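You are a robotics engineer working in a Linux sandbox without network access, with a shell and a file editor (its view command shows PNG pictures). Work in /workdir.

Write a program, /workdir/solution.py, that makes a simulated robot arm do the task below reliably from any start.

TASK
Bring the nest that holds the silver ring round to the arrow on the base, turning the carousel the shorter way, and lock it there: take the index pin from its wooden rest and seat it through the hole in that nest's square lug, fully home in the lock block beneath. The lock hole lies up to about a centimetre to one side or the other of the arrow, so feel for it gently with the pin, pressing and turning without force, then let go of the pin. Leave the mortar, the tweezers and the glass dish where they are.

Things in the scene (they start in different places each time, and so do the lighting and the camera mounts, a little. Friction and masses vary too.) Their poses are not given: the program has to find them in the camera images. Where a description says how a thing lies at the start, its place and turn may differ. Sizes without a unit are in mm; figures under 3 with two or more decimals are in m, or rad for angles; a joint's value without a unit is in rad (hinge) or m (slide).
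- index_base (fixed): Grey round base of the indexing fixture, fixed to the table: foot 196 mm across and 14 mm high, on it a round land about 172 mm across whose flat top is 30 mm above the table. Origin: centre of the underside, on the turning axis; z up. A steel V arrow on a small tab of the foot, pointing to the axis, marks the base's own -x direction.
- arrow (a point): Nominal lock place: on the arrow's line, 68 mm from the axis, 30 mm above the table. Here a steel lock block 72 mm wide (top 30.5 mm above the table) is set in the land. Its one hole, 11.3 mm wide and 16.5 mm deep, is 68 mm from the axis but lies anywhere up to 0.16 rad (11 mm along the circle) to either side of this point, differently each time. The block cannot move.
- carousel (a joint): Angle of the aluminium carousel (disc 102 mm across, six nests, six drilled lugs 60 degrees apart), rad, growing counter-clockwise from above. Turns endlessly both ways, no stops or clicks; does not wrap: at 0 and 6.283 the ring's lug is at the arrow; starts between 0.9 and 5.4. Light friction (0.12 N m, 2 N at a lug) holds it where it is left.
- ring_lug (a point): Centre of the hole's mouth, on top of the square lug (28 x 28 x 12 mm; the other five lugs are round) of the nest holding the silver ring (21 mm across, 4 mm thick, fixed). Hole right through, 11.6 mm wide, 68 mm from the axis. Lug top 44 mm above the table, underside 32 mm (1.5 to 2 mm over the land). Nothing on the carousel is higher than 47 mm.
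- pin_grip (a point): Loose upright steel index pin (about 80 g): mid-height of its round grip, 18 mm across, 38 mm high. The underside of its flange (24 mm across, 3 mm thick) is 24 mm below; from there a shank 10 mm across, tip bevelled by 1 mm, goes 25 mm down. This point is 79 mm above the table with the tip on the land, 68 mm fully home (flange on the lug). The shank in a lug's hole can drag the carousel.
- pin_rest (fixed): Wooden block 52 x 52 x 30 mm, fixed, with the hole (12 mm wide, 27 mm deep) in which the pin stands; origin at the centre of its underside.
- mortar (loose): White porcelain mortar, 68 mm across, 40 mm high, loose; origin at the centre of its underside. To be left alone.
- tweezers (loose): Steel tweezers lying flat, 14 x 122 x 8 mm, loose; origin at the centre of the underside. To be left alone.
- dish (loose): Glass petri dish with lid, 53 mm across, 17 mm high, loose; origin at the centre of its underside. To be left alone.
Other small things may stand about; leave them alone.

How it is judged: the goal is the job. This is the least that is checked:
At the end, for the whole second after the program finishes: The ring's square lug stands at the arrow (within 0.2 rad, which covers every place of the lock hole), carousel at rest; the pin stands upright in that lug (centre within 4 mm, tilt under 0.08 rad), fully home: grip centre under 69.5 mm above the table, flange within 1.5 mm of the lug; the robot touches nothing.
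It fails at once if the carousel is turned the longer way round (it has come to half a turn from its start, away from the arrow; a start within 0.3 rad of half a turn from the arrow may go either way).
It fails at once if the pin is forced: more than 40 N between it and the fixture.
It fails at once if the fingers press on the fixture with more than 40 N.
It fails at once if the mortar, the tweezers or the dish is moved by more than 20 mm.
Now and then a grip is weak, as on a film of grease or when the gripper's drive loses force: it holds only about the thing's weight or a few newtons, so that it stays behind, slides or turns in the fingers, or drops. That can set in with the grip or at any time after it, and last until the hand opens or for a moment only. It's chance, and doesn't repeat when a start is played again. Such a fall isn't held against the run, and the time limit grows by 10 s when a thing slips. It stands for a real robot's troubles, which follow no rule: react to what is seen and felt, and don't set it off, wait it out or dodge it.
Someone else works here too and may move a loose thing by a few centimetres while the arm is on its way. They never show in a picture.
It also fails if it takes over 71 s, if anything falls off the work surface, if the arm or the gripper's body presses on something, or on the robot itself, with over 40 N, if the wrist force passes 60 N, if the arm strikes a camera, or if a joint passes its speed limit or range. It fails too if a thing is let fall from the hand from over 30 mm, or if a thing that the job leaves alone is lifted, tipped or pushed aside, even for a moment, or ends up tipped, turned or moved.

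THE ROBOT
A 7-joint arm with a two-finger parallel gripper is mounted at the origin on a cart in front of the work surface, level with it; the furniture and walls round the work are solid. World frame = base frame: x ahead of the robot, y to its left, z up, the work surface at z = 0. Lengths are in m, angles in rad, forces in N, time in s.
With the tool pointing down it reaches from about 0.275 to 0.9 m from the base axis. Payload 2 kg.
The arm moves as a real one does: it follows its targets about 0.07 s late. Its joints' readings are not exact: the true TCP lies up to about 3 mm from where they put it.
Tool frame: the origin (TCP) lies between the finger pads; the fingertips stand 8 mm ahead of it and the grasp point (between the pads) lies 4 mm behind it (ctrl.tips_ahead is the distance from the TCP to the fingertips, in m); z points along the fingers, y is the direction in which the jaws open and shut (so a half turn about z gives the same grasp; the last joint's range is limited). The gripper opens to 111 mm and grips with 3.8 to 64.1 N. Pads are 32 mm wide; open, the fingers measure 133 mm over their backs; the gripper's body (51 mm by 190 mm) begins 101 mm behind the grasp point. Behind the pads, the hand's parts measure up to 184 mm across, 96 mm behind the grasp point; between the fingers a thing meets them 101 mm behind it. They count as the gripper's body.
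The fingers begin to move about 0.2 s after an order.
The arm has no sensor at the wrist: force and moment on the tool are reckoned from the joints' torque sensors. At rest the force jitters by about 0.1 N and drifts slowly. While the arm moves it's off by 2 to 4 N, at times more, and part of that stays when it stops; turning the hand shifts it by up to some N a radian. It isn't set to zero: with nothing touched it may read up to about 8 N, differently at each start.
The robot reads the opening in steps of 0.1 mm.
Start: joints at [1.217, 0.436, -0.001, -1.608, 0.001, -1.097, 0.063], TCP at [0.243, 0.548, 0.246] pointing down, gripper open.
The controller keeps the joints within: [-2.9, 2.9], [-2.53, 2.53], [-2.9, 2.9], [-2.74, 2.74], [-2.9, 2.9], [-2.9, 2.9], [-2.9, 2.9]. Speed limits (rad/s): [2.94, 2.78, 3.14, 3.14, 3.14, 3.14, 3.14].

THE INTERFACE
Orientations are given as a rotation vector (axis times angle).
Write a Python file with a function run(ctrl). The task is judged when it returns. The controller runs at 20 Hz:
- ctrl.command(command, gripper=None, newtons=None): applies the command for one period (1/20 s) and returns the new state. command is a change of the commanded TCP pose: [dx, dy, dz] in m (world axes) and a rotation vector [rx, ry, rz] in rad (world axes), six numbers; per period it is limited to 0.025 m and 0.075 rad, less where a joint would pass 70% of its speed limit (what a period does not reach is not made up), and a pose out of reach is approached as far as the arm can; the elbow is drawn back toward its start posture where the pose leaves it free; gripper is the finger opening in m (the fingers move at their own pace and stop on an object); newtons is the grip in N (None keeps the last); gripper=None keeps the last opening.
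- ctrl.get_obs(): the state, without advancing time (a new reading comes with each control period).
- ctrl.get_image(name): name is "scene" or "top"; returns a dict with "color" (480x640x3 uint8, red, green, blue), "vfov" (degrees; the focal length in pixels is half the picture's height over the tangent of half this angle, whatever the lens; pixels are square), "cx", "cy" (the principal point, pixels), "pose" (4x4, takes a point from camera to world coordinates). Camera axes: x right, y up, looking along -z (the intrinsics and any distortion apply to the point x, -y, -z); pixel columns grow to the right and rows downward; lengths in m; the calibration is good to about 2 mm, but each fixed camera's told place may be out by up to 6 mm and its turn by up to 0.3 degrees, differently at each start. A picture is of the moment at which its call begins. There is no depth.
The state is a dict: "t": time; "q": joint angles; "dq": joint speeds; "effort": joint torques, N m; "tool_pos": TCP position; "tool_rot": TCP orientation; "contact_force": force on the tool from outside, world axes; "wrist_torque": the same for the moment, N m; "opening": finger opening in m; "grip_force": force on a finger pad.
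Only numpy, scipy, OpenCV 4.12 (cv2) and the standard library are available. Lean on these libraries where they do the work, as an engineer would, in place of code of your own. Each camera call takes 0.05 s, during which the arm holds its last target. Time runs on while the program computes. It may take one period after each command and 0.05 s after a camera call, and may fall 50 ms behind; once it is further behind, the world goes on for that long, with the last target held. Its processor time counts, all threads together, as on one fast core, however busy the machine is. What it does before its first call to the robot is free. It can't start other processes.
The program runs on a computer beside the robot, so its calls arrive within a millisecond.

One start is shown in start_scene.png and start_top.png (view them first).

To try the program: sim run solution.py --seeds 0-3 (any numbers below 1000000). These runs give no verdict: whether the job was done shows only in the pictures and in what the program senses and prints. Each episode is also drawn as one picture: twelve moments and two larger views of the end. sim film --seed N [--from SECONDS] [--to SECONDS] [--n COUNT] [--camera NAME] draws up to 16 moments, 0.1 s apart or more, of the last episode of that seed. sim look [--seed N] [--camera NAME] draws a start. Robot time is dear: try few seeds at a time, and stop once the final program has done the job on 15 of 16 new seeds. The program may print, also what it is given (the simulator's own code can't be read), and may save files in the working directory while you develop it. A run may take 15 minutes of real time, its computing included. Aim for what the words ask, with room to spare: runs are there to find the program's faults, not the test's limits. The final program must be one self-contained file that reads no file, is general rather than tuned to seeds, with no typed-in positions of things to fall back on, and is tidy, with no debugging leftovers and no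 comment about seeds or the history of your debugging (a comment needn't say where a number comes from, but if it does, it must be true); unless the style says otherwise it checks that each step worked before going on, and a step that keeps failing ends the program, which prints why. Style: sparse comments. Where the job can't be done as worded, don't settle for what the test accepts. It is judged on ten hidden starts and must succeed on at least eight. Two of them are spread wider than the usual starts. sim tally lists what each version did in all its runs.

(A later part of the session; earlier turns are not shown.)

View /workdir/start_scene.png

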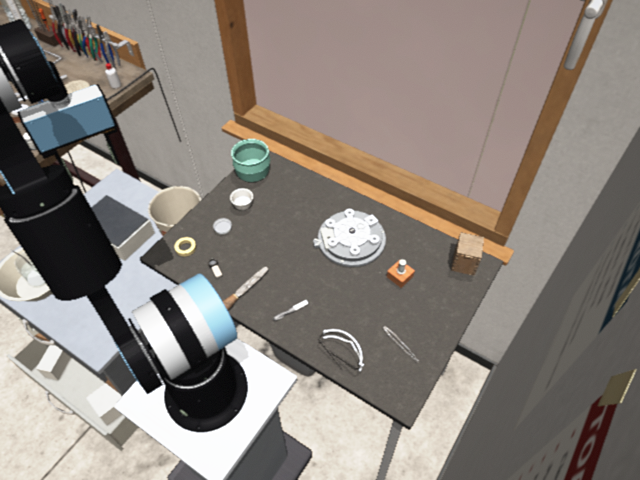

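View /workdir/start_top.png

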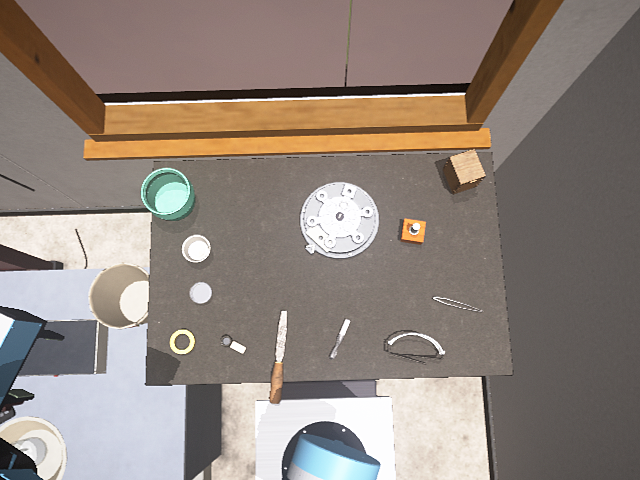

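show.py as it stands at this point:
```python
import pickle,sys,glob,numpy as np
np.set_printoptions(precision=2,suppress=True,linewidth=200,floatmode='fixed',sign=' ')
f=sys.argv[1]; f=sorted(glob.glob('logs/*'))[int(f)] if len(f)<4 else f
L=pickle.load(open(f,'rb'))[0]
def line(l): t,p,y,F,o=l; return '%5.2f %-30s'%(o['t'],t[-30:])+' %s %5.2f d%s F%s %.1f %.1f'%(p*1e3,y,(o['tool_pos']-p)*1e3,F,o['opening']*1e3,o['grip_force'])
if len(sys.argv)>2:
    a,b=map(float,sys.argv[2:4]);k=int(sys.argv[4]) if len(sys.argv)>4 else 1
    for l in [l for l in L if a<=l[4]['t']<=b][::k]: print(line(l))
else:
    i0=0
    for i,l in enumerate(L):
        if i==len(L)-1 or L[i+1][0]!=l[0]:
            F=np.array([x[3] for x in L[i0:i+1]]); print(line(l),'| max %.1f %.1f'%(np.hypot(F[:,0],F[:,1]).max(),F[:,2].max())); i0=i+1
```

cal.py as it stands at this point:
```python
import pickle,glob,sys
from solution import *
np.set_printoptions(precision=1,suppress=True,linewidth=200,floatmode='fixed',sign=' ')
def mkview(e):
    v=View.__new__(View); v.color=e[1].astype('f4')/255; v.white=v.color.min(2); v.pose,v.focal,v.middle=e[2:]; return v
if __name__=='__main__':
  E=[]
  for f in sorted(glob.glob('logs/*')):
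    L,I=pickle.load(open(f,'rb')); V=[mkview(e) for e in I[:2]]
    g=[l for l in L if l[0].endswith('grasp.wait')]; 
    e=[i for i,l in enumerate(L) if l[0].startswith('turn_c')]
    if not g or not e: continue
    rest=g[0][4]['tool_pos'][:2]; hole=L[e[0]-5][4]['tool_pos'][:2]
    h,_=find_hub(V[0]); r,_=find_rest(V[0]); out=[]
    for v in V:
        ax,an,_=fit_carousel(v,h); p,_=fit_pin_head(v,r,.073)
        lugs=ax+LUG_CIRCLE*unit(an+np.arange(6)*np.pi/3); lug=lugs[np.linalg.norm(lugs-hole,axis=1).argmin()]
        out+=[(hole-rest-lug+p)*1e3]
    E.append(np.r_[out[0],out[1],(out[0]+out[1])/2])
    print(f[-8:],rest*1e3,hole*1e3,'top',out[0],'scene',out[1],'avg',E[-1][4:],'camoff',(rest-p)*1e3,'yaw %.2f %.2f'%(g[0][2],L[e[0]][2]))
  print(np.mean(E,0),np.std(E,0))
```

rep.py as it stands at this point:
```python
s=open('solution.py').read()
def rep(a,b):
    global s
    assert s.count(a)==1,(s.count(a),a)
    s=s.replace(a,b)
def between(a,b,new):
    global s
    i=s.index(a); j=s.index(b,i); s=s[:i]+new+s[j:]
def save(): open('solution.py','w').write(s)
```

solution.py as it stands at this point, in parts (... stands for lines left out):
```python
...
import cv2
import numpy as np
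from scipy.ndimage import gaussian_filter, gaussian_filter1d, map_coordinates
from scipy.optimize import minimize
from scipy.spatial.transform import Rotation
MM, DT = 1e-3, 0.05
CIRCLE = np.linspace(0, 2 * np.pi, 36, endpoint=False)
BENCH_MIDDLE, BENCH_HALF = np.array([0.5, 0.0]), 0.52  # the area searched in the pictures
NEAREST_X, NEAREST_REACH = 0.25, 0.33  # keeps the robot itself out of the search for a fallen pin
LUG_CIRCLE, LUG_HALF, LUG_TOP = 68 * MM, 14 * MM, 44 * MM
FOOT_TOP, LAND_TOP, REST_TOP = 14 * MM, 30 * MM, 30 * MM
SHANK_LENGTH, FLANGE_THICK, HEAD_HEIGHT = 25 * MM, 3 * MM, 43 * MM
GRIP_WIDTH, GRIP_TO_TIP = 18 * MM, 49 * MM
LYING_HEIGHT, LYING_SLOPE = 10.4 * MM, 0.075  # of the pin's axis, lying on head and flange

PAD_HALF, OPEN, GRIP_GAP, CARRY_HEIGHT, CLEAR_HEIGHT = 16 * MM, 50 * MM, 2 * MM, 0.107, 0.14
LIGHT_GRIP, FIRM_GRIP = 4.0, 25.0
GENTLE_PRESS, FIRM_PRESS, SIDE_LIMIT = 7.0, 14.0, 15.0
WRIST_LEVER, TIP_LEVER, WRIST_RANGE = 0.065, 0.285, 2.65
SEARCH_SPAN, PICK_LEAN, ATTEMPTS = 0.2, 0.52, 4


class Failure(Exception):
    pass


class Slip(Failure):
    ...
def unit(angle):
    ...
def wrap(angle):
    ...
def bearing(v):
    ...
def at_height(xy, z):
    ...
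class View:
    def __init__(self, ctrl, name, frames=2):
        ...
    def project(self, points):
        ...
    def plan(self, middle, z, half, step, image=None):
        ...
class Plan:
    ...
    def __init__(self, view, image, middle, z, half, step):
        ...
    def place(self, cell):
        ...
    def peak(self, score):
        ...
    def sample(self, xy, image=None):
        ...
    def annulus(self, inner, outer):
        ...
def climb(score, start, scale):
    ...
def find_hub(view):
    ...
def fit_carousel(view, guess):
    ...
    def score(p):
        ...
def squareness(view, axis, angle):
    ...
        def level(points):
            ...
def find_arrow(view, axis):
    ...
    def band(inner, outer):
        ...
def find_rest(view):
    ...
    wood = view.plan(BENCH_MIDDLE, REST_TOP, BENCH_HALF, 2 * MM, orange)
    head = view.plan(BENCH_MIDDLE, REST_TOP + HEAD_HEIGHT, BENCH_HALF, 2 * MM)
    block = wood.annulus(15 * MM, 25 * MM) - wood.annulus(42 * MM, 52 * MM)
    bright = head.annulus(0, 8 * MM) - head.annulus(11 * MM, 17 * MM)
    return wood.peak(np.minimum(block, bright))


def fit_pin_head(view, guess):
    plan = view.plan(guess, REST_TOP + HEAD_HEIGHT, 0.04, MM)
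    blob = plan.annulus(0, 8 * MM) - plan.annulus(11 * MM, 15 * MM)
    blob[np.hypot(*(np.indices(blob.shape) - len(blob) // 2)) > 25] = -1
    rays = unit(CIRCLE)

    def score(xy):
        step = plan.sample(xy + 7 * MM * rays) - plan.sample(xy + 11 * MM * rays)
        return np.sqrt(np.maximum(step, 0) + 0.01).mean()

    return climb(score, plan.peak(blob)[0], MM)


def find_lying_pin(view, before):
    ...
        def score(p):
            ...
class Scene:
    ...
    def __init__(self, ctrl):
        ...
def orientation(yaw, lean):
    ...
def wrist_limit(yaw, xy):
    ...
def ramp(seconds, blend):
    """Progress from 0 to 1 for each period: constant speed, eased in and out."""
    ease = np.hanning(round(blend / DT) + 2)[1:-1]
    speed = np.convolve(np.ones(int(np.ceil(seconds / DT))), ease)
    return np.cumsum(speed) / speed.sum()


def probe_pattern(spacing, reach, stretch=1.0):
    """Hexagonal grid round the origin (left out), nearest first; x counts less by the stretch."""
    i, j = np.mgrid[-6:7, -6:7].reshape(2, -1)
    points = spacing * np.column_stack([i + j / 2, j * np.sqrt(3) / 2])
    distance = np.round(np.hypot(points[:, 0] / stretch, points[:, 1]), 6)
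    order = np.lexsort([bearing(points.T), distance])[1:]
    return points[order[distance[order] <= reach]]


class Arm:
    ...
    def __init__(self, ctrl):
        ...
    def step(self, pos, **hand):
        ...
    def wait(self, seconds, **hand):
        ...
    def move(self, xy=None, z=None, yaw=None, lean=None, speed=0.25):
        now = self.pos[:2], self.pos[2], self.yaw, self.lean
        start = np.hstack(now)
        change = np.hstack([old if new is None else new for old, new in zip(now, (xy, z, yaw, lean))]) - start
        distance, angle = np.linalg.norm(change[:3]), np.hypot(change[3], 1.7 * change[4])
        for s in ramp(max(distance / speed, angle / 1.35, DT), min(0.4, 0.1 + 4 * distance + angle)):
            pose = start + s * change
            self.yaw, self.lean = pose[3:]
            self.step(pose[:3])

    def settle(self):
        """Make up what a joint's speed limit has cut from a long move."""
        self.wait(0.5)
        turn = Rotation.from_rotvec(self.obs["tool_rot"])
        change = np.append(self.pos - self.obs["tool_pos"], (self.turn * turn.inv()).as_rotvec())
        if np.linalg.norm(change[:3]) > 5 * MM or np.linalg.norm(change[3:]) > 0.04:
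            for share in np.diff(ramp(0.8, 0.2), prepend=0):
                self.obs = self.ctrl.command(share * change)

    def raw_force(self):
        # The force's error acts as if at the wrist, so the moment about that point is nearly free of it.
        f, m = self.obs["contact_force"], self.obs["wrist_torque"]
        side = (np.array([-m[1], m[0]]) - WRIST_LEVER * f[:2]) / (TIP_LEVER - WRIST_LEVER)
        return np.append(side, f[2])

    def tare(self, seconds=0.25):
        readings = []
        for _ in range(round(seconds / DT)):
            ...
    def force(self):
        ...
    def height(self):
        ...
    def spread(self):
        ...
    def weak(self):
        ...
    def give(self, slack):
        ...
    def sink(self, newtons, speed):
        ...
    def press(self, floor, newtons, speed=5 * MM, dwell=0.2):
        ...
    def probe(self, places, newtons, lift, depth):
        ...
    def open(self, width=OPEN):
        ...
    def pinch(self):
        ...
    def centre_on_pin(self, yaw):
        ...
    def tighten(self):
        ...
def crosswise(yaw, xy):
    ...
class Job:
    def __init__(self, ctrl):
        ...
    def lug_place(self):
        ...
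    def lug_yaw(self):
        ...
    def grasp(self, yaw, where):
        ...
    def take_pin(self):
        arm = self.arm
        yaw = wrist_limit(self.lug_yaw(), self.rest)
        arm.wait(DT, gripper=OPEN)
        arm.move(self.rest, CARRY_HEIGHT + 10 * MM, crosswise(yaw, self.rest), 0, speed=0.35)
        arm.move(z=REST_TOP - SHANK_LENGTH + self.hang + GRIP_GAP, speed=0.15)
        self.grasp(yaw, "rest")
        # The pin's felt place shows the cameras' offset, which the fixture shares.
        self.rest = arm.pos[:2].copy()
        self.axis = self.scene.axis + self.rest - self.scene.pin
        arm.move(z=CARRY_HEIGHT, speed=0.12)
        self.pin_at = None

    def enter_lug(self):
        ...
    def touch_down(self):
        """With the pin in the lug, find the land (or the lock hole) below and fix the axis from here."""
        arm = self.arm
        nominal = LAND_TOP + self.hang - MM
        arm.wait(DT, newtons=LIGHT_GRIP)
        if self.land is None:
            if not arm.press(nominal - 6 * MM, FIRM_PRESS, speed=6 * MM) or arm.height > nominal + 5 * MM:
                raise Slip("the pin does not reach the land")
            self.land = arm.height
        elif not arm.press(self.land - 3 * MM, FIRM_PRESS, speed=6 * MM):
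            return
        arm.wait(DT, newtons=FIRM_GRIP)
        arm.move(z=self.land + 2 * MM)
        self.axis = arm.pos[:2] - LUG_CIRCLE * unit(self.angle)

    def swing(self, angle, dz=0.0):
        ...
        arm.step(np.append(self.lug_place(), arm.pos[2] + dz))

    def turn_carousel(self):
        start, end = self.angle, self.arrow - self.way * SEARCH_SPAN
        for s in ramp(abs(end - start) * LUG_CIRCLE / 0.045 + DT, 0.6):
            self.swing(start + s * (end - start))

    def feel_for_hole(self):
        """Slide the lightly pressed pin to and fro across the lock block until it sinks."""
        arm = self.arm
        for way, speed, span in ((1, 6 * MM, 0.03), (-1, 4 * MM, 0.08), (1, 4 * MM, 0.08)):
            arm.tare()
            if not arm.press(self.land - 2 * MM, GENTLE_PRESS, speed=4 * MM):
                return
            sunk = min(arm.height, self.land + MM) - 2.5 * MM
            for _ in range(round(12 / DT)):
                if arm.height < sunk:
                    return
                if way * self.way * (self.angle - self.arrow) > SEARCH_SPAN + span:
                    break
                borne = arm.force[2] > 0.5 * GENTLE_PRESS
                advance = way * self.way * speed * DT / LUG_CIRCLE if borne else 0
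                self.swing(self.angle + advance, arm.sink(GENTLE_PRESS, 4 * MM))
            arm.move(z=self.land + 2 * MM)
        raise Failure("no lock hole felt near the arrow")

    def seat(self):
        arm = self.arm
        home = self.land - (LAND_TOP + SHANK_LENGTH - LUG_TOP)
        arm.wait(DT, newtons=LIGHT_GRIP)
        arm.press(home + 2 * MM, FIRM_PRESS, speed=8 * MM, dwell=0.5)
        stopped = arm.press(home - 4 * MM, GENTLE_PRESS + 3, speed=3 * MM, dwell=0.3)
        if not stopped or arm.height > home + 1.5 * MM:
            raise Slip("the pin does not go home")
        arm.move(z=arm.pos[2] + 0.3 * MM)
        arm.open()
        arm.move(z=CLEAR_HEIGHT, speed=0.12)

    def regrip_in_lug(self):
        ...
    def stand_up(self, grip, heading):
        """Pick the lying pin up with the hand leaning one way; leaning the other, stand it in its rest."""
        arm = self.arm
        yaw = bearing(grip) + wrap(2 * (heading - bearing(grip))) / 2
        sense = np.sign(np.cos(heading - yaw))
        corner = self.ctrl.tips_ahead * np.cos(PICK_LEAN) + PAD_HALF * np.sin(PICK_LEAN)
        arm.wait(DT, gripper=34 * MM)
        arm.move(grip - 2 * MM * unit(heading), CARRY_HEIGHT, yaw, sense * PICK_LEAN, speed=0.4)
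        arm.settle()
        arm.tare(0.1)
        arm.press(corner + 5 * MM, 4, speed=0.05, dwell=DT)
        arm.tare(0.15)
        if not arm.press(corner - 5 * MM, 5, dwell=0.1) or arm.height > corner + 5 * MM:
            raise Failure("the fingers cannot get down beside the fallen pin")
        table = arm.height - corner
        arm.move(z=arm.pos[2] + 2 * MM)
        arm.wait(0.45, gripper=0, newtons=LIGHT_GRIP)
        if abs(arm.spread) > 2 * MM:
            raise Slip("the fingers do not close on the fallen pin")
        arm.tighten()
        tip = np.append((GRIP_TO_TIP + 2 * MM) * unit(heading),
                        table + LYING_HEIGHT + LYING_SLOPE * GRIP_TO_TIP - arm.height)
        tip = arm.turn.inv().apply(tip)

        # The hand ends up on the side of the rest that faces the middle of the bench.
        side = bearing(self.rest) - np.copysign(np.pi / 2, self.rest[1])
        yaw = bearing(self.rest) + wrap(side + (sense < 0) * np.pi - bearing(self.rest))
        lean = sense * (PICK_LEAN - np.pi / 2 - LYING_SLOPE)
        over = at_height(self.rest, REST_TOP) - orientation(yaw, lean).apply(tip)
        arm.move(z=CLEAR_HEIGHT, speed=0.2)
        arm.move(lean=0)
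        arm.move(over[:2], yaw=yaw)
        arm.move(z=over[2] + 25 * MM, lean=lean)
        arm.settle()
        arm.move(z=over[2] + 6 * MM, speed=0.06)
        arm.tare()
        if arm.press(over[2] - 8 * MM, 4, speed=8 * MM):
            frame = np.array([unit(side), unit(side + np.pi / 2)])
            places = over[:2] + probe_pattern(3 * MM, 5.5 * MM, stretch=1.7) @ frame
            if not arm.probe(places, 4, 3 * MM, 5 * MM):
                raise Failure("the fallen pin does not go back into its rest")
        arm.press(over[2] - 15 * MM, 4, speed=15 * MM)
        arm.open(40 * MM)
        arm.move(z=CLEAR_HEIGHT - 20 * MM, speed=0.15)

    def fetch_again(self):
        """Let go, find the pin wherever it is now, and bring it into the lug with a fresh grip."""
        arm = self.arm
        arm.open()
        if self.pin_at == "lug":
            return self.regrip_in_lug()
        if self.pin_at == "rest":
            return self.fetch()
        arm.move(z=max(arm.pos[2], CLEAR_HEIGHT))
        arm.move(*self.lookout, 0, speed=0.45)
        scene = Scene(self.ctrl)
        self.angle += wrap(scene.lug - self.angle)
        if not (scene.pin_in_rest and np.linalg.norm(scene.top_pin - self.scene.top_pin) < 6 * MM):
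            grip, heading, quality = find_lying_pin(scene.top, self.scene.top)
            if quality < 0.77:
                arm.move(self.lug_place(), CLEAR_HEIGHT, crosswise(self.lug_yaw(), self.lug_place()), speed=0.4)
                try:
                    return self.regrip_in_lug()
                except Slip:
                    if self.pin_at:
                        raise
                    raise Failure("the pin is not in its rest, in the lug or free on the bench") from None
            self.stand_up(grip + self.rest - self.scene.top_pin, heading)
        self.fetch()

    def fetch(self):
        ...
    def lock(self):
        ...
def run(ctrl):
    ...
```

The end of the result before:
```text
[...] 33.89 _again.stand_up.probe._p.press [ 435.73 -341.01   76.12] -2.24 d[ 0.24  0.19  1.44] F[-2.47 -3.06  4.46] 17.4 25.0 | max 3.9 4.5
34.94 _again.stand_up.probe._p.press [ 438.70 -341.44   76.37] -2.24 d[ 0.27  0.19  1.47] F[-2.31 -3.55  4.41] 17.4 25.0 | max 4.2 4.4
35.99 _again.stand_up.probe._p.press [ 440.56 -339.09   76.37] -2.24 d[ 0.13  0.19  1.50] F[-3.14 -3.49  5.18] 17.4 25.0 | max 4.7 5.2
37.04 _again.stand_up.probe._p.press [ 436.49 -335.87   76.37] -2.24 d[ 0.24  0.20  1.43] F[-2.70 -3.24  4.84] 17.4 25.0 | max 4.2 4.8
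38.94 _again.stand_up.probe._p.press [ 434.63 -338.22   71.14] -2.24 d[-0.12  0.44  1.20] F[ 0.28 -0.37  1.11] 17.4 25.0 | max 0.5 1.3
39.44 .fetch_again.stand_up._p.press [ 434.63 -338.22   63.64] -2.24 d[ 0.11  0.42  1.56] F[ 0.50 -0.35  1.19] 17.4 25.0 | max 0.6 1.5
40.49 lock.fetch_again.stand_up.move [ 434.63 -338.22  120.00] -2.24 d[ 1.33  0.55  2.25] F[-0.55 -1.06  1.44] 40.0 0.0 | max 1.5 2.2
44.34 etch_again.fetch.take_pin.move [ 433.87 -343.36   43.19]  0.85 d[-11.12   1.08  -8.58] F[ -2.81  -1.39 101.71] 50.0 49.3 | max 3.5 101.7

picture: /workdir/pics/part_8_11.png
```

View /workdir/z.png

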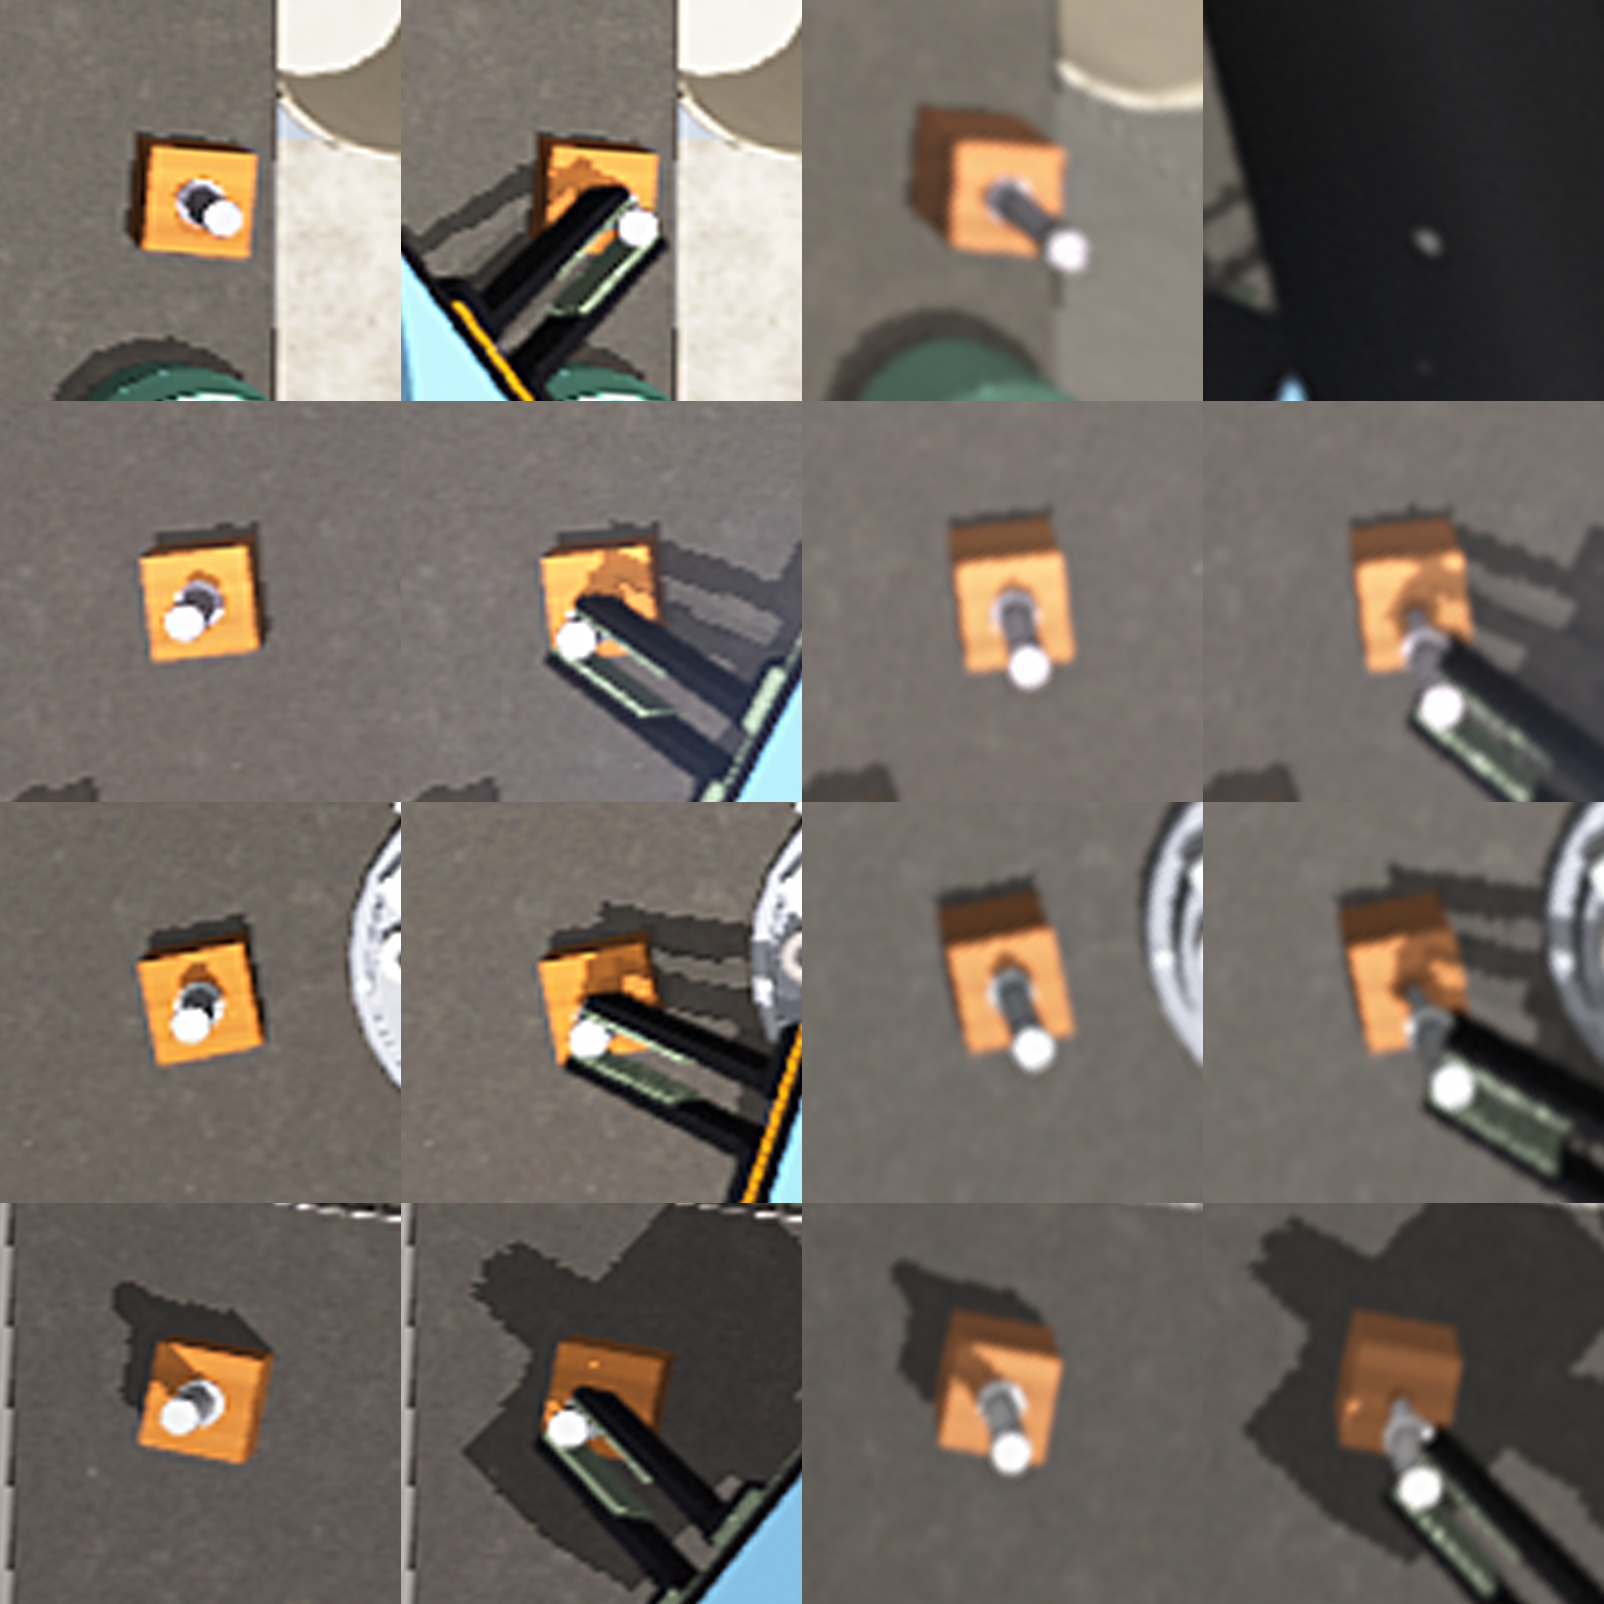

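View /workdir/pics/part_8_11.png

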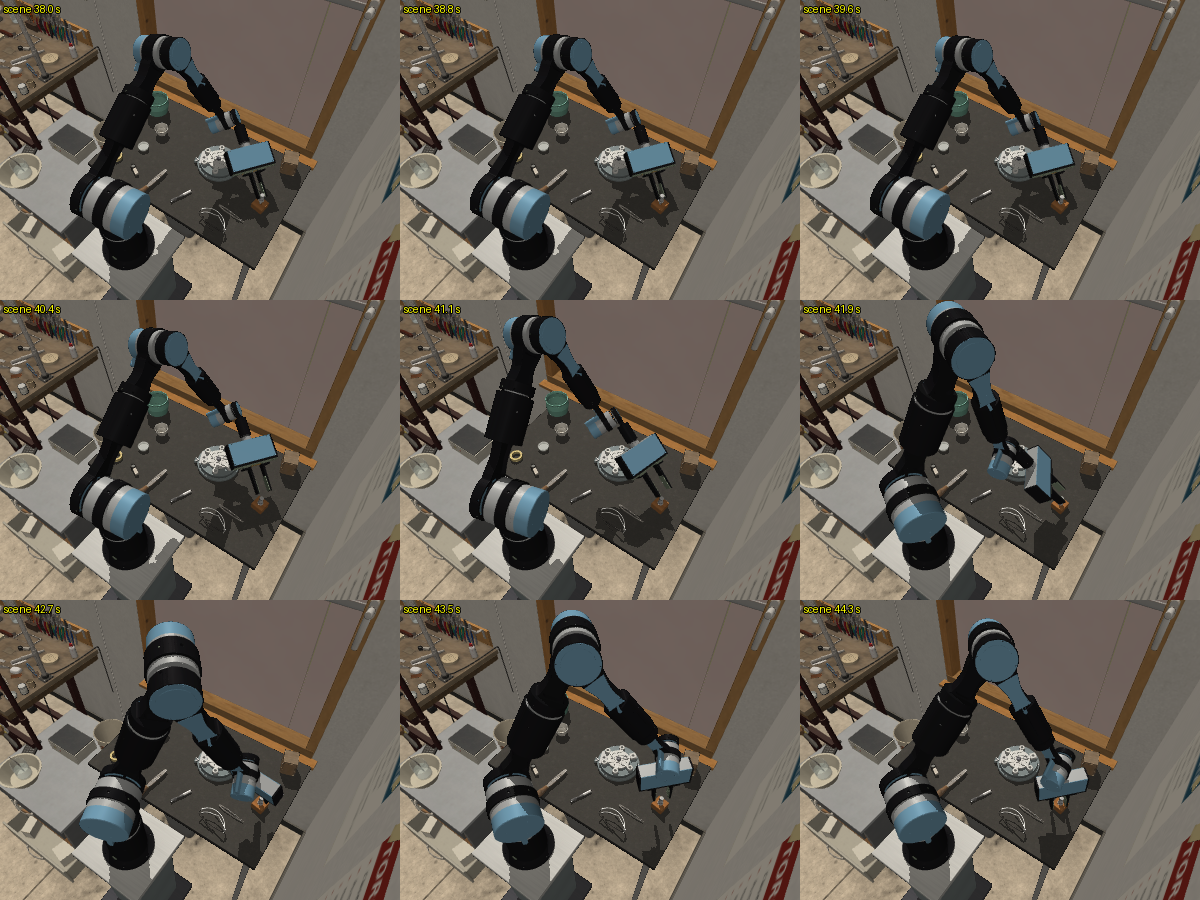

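```bash
cd /workdir; python3 show.py logs/1799225758239918701.pkl 58.6 61.3 2| cut -c1-130; python3 -c "
import pickle,cv2,numpy as np
from cal import *
import solution as S
for f,found in zip('1799225758239918701 1799225726518934632 1799225735510848167 1799225699967085004'.split(),([2.98,.34],[-3,-.12],[-2.93,-.64],[-2.97,.44])):
  L,I=pickle.load(open('logs/%s.pkl'%f,'rb')); V=[mkview(i) for i in I]; r=find_rest(V[0])[0]
  S.HEAD_HEIGHT=.043;h0,_=fit_pin_head(V[0],r); S.HEAD_HEIGHT=.068; h,q=fit_pin_head(V[4],r); print((h0-h)*1e3,q,found)
  m={}
  for l in L: m[l[0]]=np.maximum(m.get(l[0],0),abs(l[4]['dq']).max())
  print({k[-25:]:round(float(v),2) for k,v in m.items() if v>1.3})
"; sim tally | tail -3
```

```text
58.62 lock.feel_for_hole.swing       [ 550.39   31.68   66.84] -1.00 d[-0.52 -3.78 -1.06] F[-1.34 -1.62  7.61] 17.4 29.2
58.73 lock.feel_for_hole.swing       [ 550.90   32.00   66.86] -1.01 d[-0.66 -3.83 -1.14] F[-1.15 -1.27  7.41] 17.4 29.2
58.83 lock.feel_for_hole.swing       [ 551.41   32.31   66.87] -1.02 d[-0.55 -3.71 -1.27] F[ 0.17 -0.29  4.46] 17.4 29.0
58.92 lock.feel_for_hole.swing       [ 551.92   32.63   66.80] -1.03 d[-0.06 -3.37 -1.30] F[ 0.19 -0.53  4.75] 17.4 28.9
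59.02 lock.feel_for_hole.swing       [ 552.44   32.93   66.73] -1.04 d[-0.29 -3.51 -1.39] F[-0.87 -1.00  5.03] 17.4 29.0
59.12 lock.feel_for_hole.swing       [ 552.95   33.24   66.68] -1.05 d[-0.65 -3.72 -1.51] F[-1.40 -1.24  5.20] 17.4 29.0
59.23 lock.feel_for_hole.swing       [ 553.48   33.53   66.63] -1.05 d[-1.07 -3.93 -1.59] F[-1.95 -1.47  5.64] 17.4 28.9
59.33 lock.feel_for_hole.swing       [ 554.00   33.83   66.60] -1.06 d[-1.49 -4.14 -1.63] F[-2.44 -2.05  6.12] 17.4 28.9
59.42 lock.feel_for_hole.swing       [ 554.52   34.12   66.57] -1.07 d[-1.92 -4.36 -1.69] F[-2.97 -2.44  6.33] 17.4 28.9
59.52 lock.feel_for_hole.swing       [ 555.05   34.40   66.56] -1.08 d[-2.35 -4.58 -1.74] F[-3.53 -2.83  6.62] 17.4 28.9
59.62 lock.feel_for_hole.swing       [ 555.59   34.67   66.55] -1.09 d[-2.80 -4.79 -1.79] F[-4.03 -3.22  6.56] 17.4 28.9
59.73 lock.feel_for_hole.swing       [ 556.13   34.93   66.54] -1.10 d[-3.25 -4.99 -1.85] F[-4.51 -3.62  6.98] 17.4 28.8
59.83 lock.feel_for_hole.swing       [ 556.69   35.15   66.55] -1.11 d[-3.72 -5.17 -1.92] F[-5.15 -4.02  7.11] 17.4 28.8
59.92 lock.feel_for_hole.swing       [ 557.26   35.36   66.55] -1.12 d[-4.20 -5.33 -1.98] F[-5.74 -4.11  7.45] 17.4 28.6
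60.02 lock.feel_for_hole.swing       [ 557.82   35.57   66.57] -1.13 d[-4.67 -5.45 -2.07] F[-6.45 -4.51  7.78] 17.4 28.5
60.12 lock.feel_for_hole.swing       [ 558.38   35.79   66.58] -1.13 d[-5.12 -5.57 -2.15] F[-6.95 -4.83  7.73] 17.4 28.3
60.23 lock.feel_for_hole.swing       [ 558.96   35.98   66.61] -1.14 d[-5.62 -5.69 -2.23] F[-7.70 -4.80  8.57] 17.4 28.2
60.33 lock.feel_for_hole.swing       [ 559.52   36.20   66.65] -1.15 d[-6.08 -5.82 -2.33] F[-8.23 -5.06  8.24] 17.4 28.0
60.42 lock.feel_for_hole.swing       [ 560.08   36.39   66.69] -1.16 d[-6.58 -5.92 -2.40] F[-8.95 -5.02  8.88] 17.4 27.9
60.52 lock.feel_for_hole.swing       [ 560.65   36.60   66.74] -1.17 d[-7.06 -6.01 -2.48] F[-9.74 -5.34  9.30] 17.4 27.9
60.62 lock.feel_for_hole.swing       [ 561.22   36.79   66.81] -1.18 d[-7.55 -6.12 -2.56] F[-10.25  -5.49   9.27] 17.4 28.0
60.73 lock.feel_for_hole.swing       [ 561.79   36.98   66.87] -1.19 d[-8.03 -6.19 -2.64] F[-10.84  -5.67   8.95] 17.6 28.1
60.83 lock.feel_for_hole.swing       [ 562.36   37.16   66.92] -1.20 d[-8.52 -6.25 -2.71] F[-11.54  -5.68   8.88] 17.6 28.2
60.92 lock.feel_for_hole.swing       [ 562.94   37.35   66.97] -1.20 d[-9.03 -6.33 -2.75] F[-11.99  -6.07   8.44] 17.6 28.1
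61.02 lock.feel_for_hole.swing       [ 563.52   37.49   67.02] -1.21 d[-9.54 -6.42 -2.78] F[-12.72  -6.24   8.16] 17.6 28.1
61.12 lock.feel_for_hole.swing       [ 564.11   37.63   67.04] -1.22 d[-10.05  -6.48  -2.79] F[-13.25  -6.34   7.65] 17.6 28.1
61.23 lock.feel_for_hole.swing       [ 564.70   37.75   67.05] -1.23 d[-10.52  -6.48  -2.80] F[-13.76  -6.14   7.03] 17.6 28.4
[ 0.4  0.7] 0.8314555287361145 [2.98, 0.34]
{'lock.fetch_again.move': 1.68, 'fetch_again.stand_up.move': 2.22}
[-2.4 -0.4] 0.76848304271698 [-3, -0.12]
{}
[-0.5 -1.2] 0.7894707918167114 [-2.93, -0.64]
{}
[-1.9 -0.5] 0.8260992765426636 [-2.97, 0.44]
{'again.fetch.take_pin.move': 2.47}
version 7, dev.py: 3 runs, on seeds 4,6-7; peak wrist force 48 N, highest fall 41 mm, largest shift of a thing to be left alone 0 mm
version 8, dev.py: 4 runs, on seeds 4,6,9,11; peak wrist force 72 N, highest fall 49 mm, largest shift of a thing to be left alone 0 mm
The program as it stands hasn't run.
```

```bash
cd /workdir; python3 - <<'E'
from rep import *
rep('''def fit_pin_head(view, guess):
    plan = view.plan(guess, REST_TOP + HEAD_HEIGHT, 0.04, MM)''','''def fit_pin_head(view, guess, z=REST_TOP + HEAD_HEIGHT):
    plan = view.plan(guess, z, 0.04, MM)''')
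rep("WRIST_LEVER, TIP_LEVER, WRIST_RANGE = 0.065, 0.285, 2.65","WRIST_LEVER, TIP_LEVER, WRIST_RANGE, FAST_JOINT = 0.065, 0.285, 2.65, 1.75")
rep("SEARCH_SPAN, PICK_LEAN, ATTEMPTS = 0.2, 0.52, 4","SEARCH_SPAN, HOVER, PICK_LEAN, ATTEMPTS = 0.2, 3 * MM, 0.52, 4")
rep('''        for s in ramp(max(distance / speed, angle / 1.35, DT), min(0.4, 0.1 + 4 * distance + angle)):
            pose = start + s * change
            self.yaw, self.lean = pose[3:]
            self.step(pose[:3])
''','''        fast = False
        for s in ramp(max(distance / speed, angle / 1.35, DT), min(0.4, 0.1 + 4 * distance + angle)):
            pose = start + s * change
            self.yaw, self.lean = pose[3:]
            self.step(pose[:3])
            fast |= np.abs(self.obs["dq"]).max() > FAST_JOINT
        if fast:
            self.settle()
''')
between("    def settle","    def raw_force",'''    def settle(self):
        """Make up what a joint's speed limit may have cut from a move."""
        for _ in range(3):
            self.wait(0.6)
            turn = Rotation.from_rotvec(self.obs["tool_rot"])
            change = np.append(self.pos - self.obs["tool_pos"], (self.turn * turn.inv()).as_rotvec())
            if np.linalg.norm(change[:3]) < 2 * MM and np.linalg.norm(change[3:]) < 0.02:
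                return
            for share in np.diff(ramp(0.5, 0.2), prepend=0):
                self.obs = self.ctrl.command(share * change)
        raise Failure("the arm does not reach its pose")

''')
rep("crosswise(yaw, self.rest), 0, speed=0.35)","crosswise(yaw, self.rest), speed=0.35)")
rep('''        elif not arm.press(self.land - 3 * MM, FIRM_PRESS, speed=6 * MM):
            return
''','''        elif not arm.press(self.land - 2 * MM, FIRM_PRESS, speed=6 * MM):
            return
        else:
            self.angle += wrap(bearing(arm.pos[:2] - self.axis) - self.angle)
''')
s2=__import__('rep'); s2.s=s2.s.replace("arm.move(z=self.land + 2 * MM)","arm.move(z=self.land + HOVER)")
between("    def feel_for_hole","    def seat",'''    def feel_for_hole(self):
        """Slide the lightly pressed pin to and fro across the lock block until it sinks or catches."""
        arm = self.arm
        for way, speed, span in ((self.way, 6 * MM, 0.03), (-self.way, 4 * MM, 0.08), (self.way, 4 * MM, 0.08)):
            arm.tare()
            if not arm.press(self.land - 2.5 * MM, GENTLE_PRESS, speed=4 * MM):
                return
            sunk = min(arm.height, self.land + 2 * MM) - 2 * MM
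            for _ in range(round(12 / DT)):
                if arm.height < sunk or -way * arm.force[:2] @ unit(self.angle + np.pi / 2) > CATCH_FORCE:
                    return
                if way * (self.angle - self.arrow) > SEARCH_SPAN + span:
                    break
                borne = arm.force[2] > 0.5 * GENTLE_PRESS
                advance = way * speed * DT / LUG_CIRCLE if borne else 0
                self.swing(self.angle + advance, arm.sink(GENTLE_PRESS, 4 * MM))
            arm.move(z=self.land + HOVER)
        raise Failure("no lock hole felt near the arrow")

''')
rep("GENTLE_PRESS, FIRM_PRESS, SIDE_LIMIT = 7.0, 14.0, 15.0","GENTLE_PRESS, FIRM_PRESS, CATCH_FORCE, SIDE_LIMIT = 7.0, 14.0, 8.0, 15.0")
rep('''        arm.move(grip - 2 * MM * unit(heading), CARRY_HEIGHT, yaw, sense * PICK_LEAN, speed=0.4)
        arm.settle()
        arm.tare(0.1)
''','''        arm.move(grip - 2 * MM * unit(heading), CLEAR_HEIGHT, yaw, speed=0.4)
        arm.move(z=70 * MM, lean=sense * PICK_LEAN)
        arm.tare(0.3)
''')
rep("arm.press(corner + 5 * MM, 4, speed=0.05, dwell=DT)","arm.press(corner + 7 * MM, 6, speed=0.04, dwell=DT)")
between("        arm.move(z=CLEAR_HEIGHT, speed=0.2)","    def fetch_again",'''        arm.move(z=CLEAR_HEIGHT, lean=0)
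        arm.move(over[:2], yaw=yaw)
        arm.move(z=over[2] + 25 * MM, lean=lean)
        arm.move(z=over[2] + 4 * MM, speed=0.05)
        arm.tare(0.4)
        if arm.press(over[2] - 8 * MM, 4, speed=8 * MM):
            head, quality = fit_pin_head(View(self.ctrl, "top"), self.scene.top_pin,
                                         REST_TOP + SHANK_LENGTH + HEAD_HEIGHT)
            miss = head - self.scene.top_pin
            aim = over[:2] - (miss if quality > 0.65 and np.linalg.norm(miss) < 10 * MM else 0)
            if not arm.probe([aim, *(aim + probe_pattern(3 * MM, 6 * MM))], 4, 3 * MM, 5 * MM):
                raise Failure("the fallen pin does not go back into its rest")
        arm.press(over[2] - 13 * MM, 4, speed=15 * MM)
        arm.open(40 * MM)
        arm.move(z=CARRY_HEIGHT + 10 * MM, speed=0.15)
        arm.move(lean=0)

''')
between("def probe_pattern","class Arm",'''def probe_pattern(spacing, reach):
    """Hexagonal grid round the origin (left out), nearest first."""
    i, j = np.mgrid[-4:5, -4:5].reshape(2, -1)
    points = spacing * np.column_stack([i + j / 2, j * np.sqrt(3) / 2])
    distance = np.round(np.linalg.norm(points, axis=1), 6)
    order = np.lexsort([bearing(points.T), distance])[1:]
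    return points[order[distance[order] <= reach]]


''')
rep('''        arm.open()
        if self.pin_at == "lug":
            return self.regrip_in_lug()
''','''        here = np.array(arm.obs["tool_pos"][:2])
        arm.open()
        if self.pin_at == "lug":
            arm.move(here)
            return self.regrip_in_lug()
''')
rep('''        arm.move(z=max(arm.pos[2], CLEAR_HEIGHT))
        arm.move(*self.lookout, 0, speed=0.45)''','''        arm.move(z=CLEAR_HEIGHT)
        arm.move(lean=0)
        arm.move(*self.lookout, speed=0.4)''')
save()
E
. ./mk.sh; mk "'enter_lug.move',4,9,.021"; sim run dev.py --seeds 4,11,12 | grep -v drawn;  mk "'turn_carousel.swing',25,6,.026"; sim run dev.py --seeds 13 | grep -v drawn;  mk "'feel_for_hole.swing',25,6,.026"; sim run dev.py --seeds 14 | grep -v drawn; mk "'enter_lug.move',44,12,.0195"; sim run dev.py --seeds 15,1 | grep -v drawn
```

```text
seed 4: ran (62.03 s, 0.57 s of it while the program computed)
  peaks (forces smoothed over 0.04 s; joint_speed as a share of its limit): {'wrist_N': 11.83, 'joint_speed': 0.47}
  printed:
    inject 8.8
    at 9.4 s: the pin has left the fingers
    the carousel is locked
    logs/1799226070691094229.pkl
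seed 11: ran (63.86 s, 0.41 s of it while the program computed)
  peaks (forces smoothed over 0.04 s; joint_speed as a share of its limit): {'wrist_N': 16.25, 'joint_speed': 0.41}
  printed:
    inject 11.3417
    at 12.0 s: the pin has left the fingers
    the carousel is locked
    logs/1799226063736590430.pkl
seed 12: ran (56.48 s, 0.78 s of it while the program computed)
  peaks (forces smoothed over 0.04 s; joint_speed as a share of its limit): {'wrist_N': 15.5, 'joint_speed': 0.44}
  printed:
    inject 9.2083
    at 9.9 s: the pin has left the fingers
    the carousel is locked
    logs/1799226057651482760.pkl
3 run
seed 13: ran (31.87 s, 0.28 s of it while the program computed)
  peaks (forces smoothed over 0.04 s; joint_speed as a share of its limit): {'wrist_N': 14.99, 'joint_speed': 0.37}
  printed:
    inject 15.575
    at 15.8 s: the grip has given way
    the carousel is locked
    logs/1799226149110202871.pkl
1 run
seed 14: ran (47.22 s, 0.42 s of it while the program computed)
  peaks (forces smoothed over 0.04 s; joint_speed as a share of its limit): {'wrist_N': 13.01, 'joint_speed': 0.37}
  printed:
    at 8.9 s: the grip is weak
    inject 28.0667
    at 28.3 s: the grip has given way
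    the carousel is locked
    logs/1799226238008731727.pkl
1 run
seed 15: ran (46.2 s, 0.15 s of it while the program computed)
  peaks (forces smoothed over 0.04 s; joint_speed as a share of its limit): {'wrist_N': 12.99, 'joint_speed': 0.34}
  printed:
    inject 12.05
    stopped: no lock hole felt near the arrow
    logs/1799226334836449051.pkl
seed 1: ran (26.3 s, 0.2 s of it while the program computed)
  peaks (forces smoothed over 0.04 s; joint_speed as a share of its limit): {'wrist_N': 14.6, 'joint_speed': 0.35}
  printed:
    the carousel is locked
    logs/1799226295948498506.pkl
2 run
```

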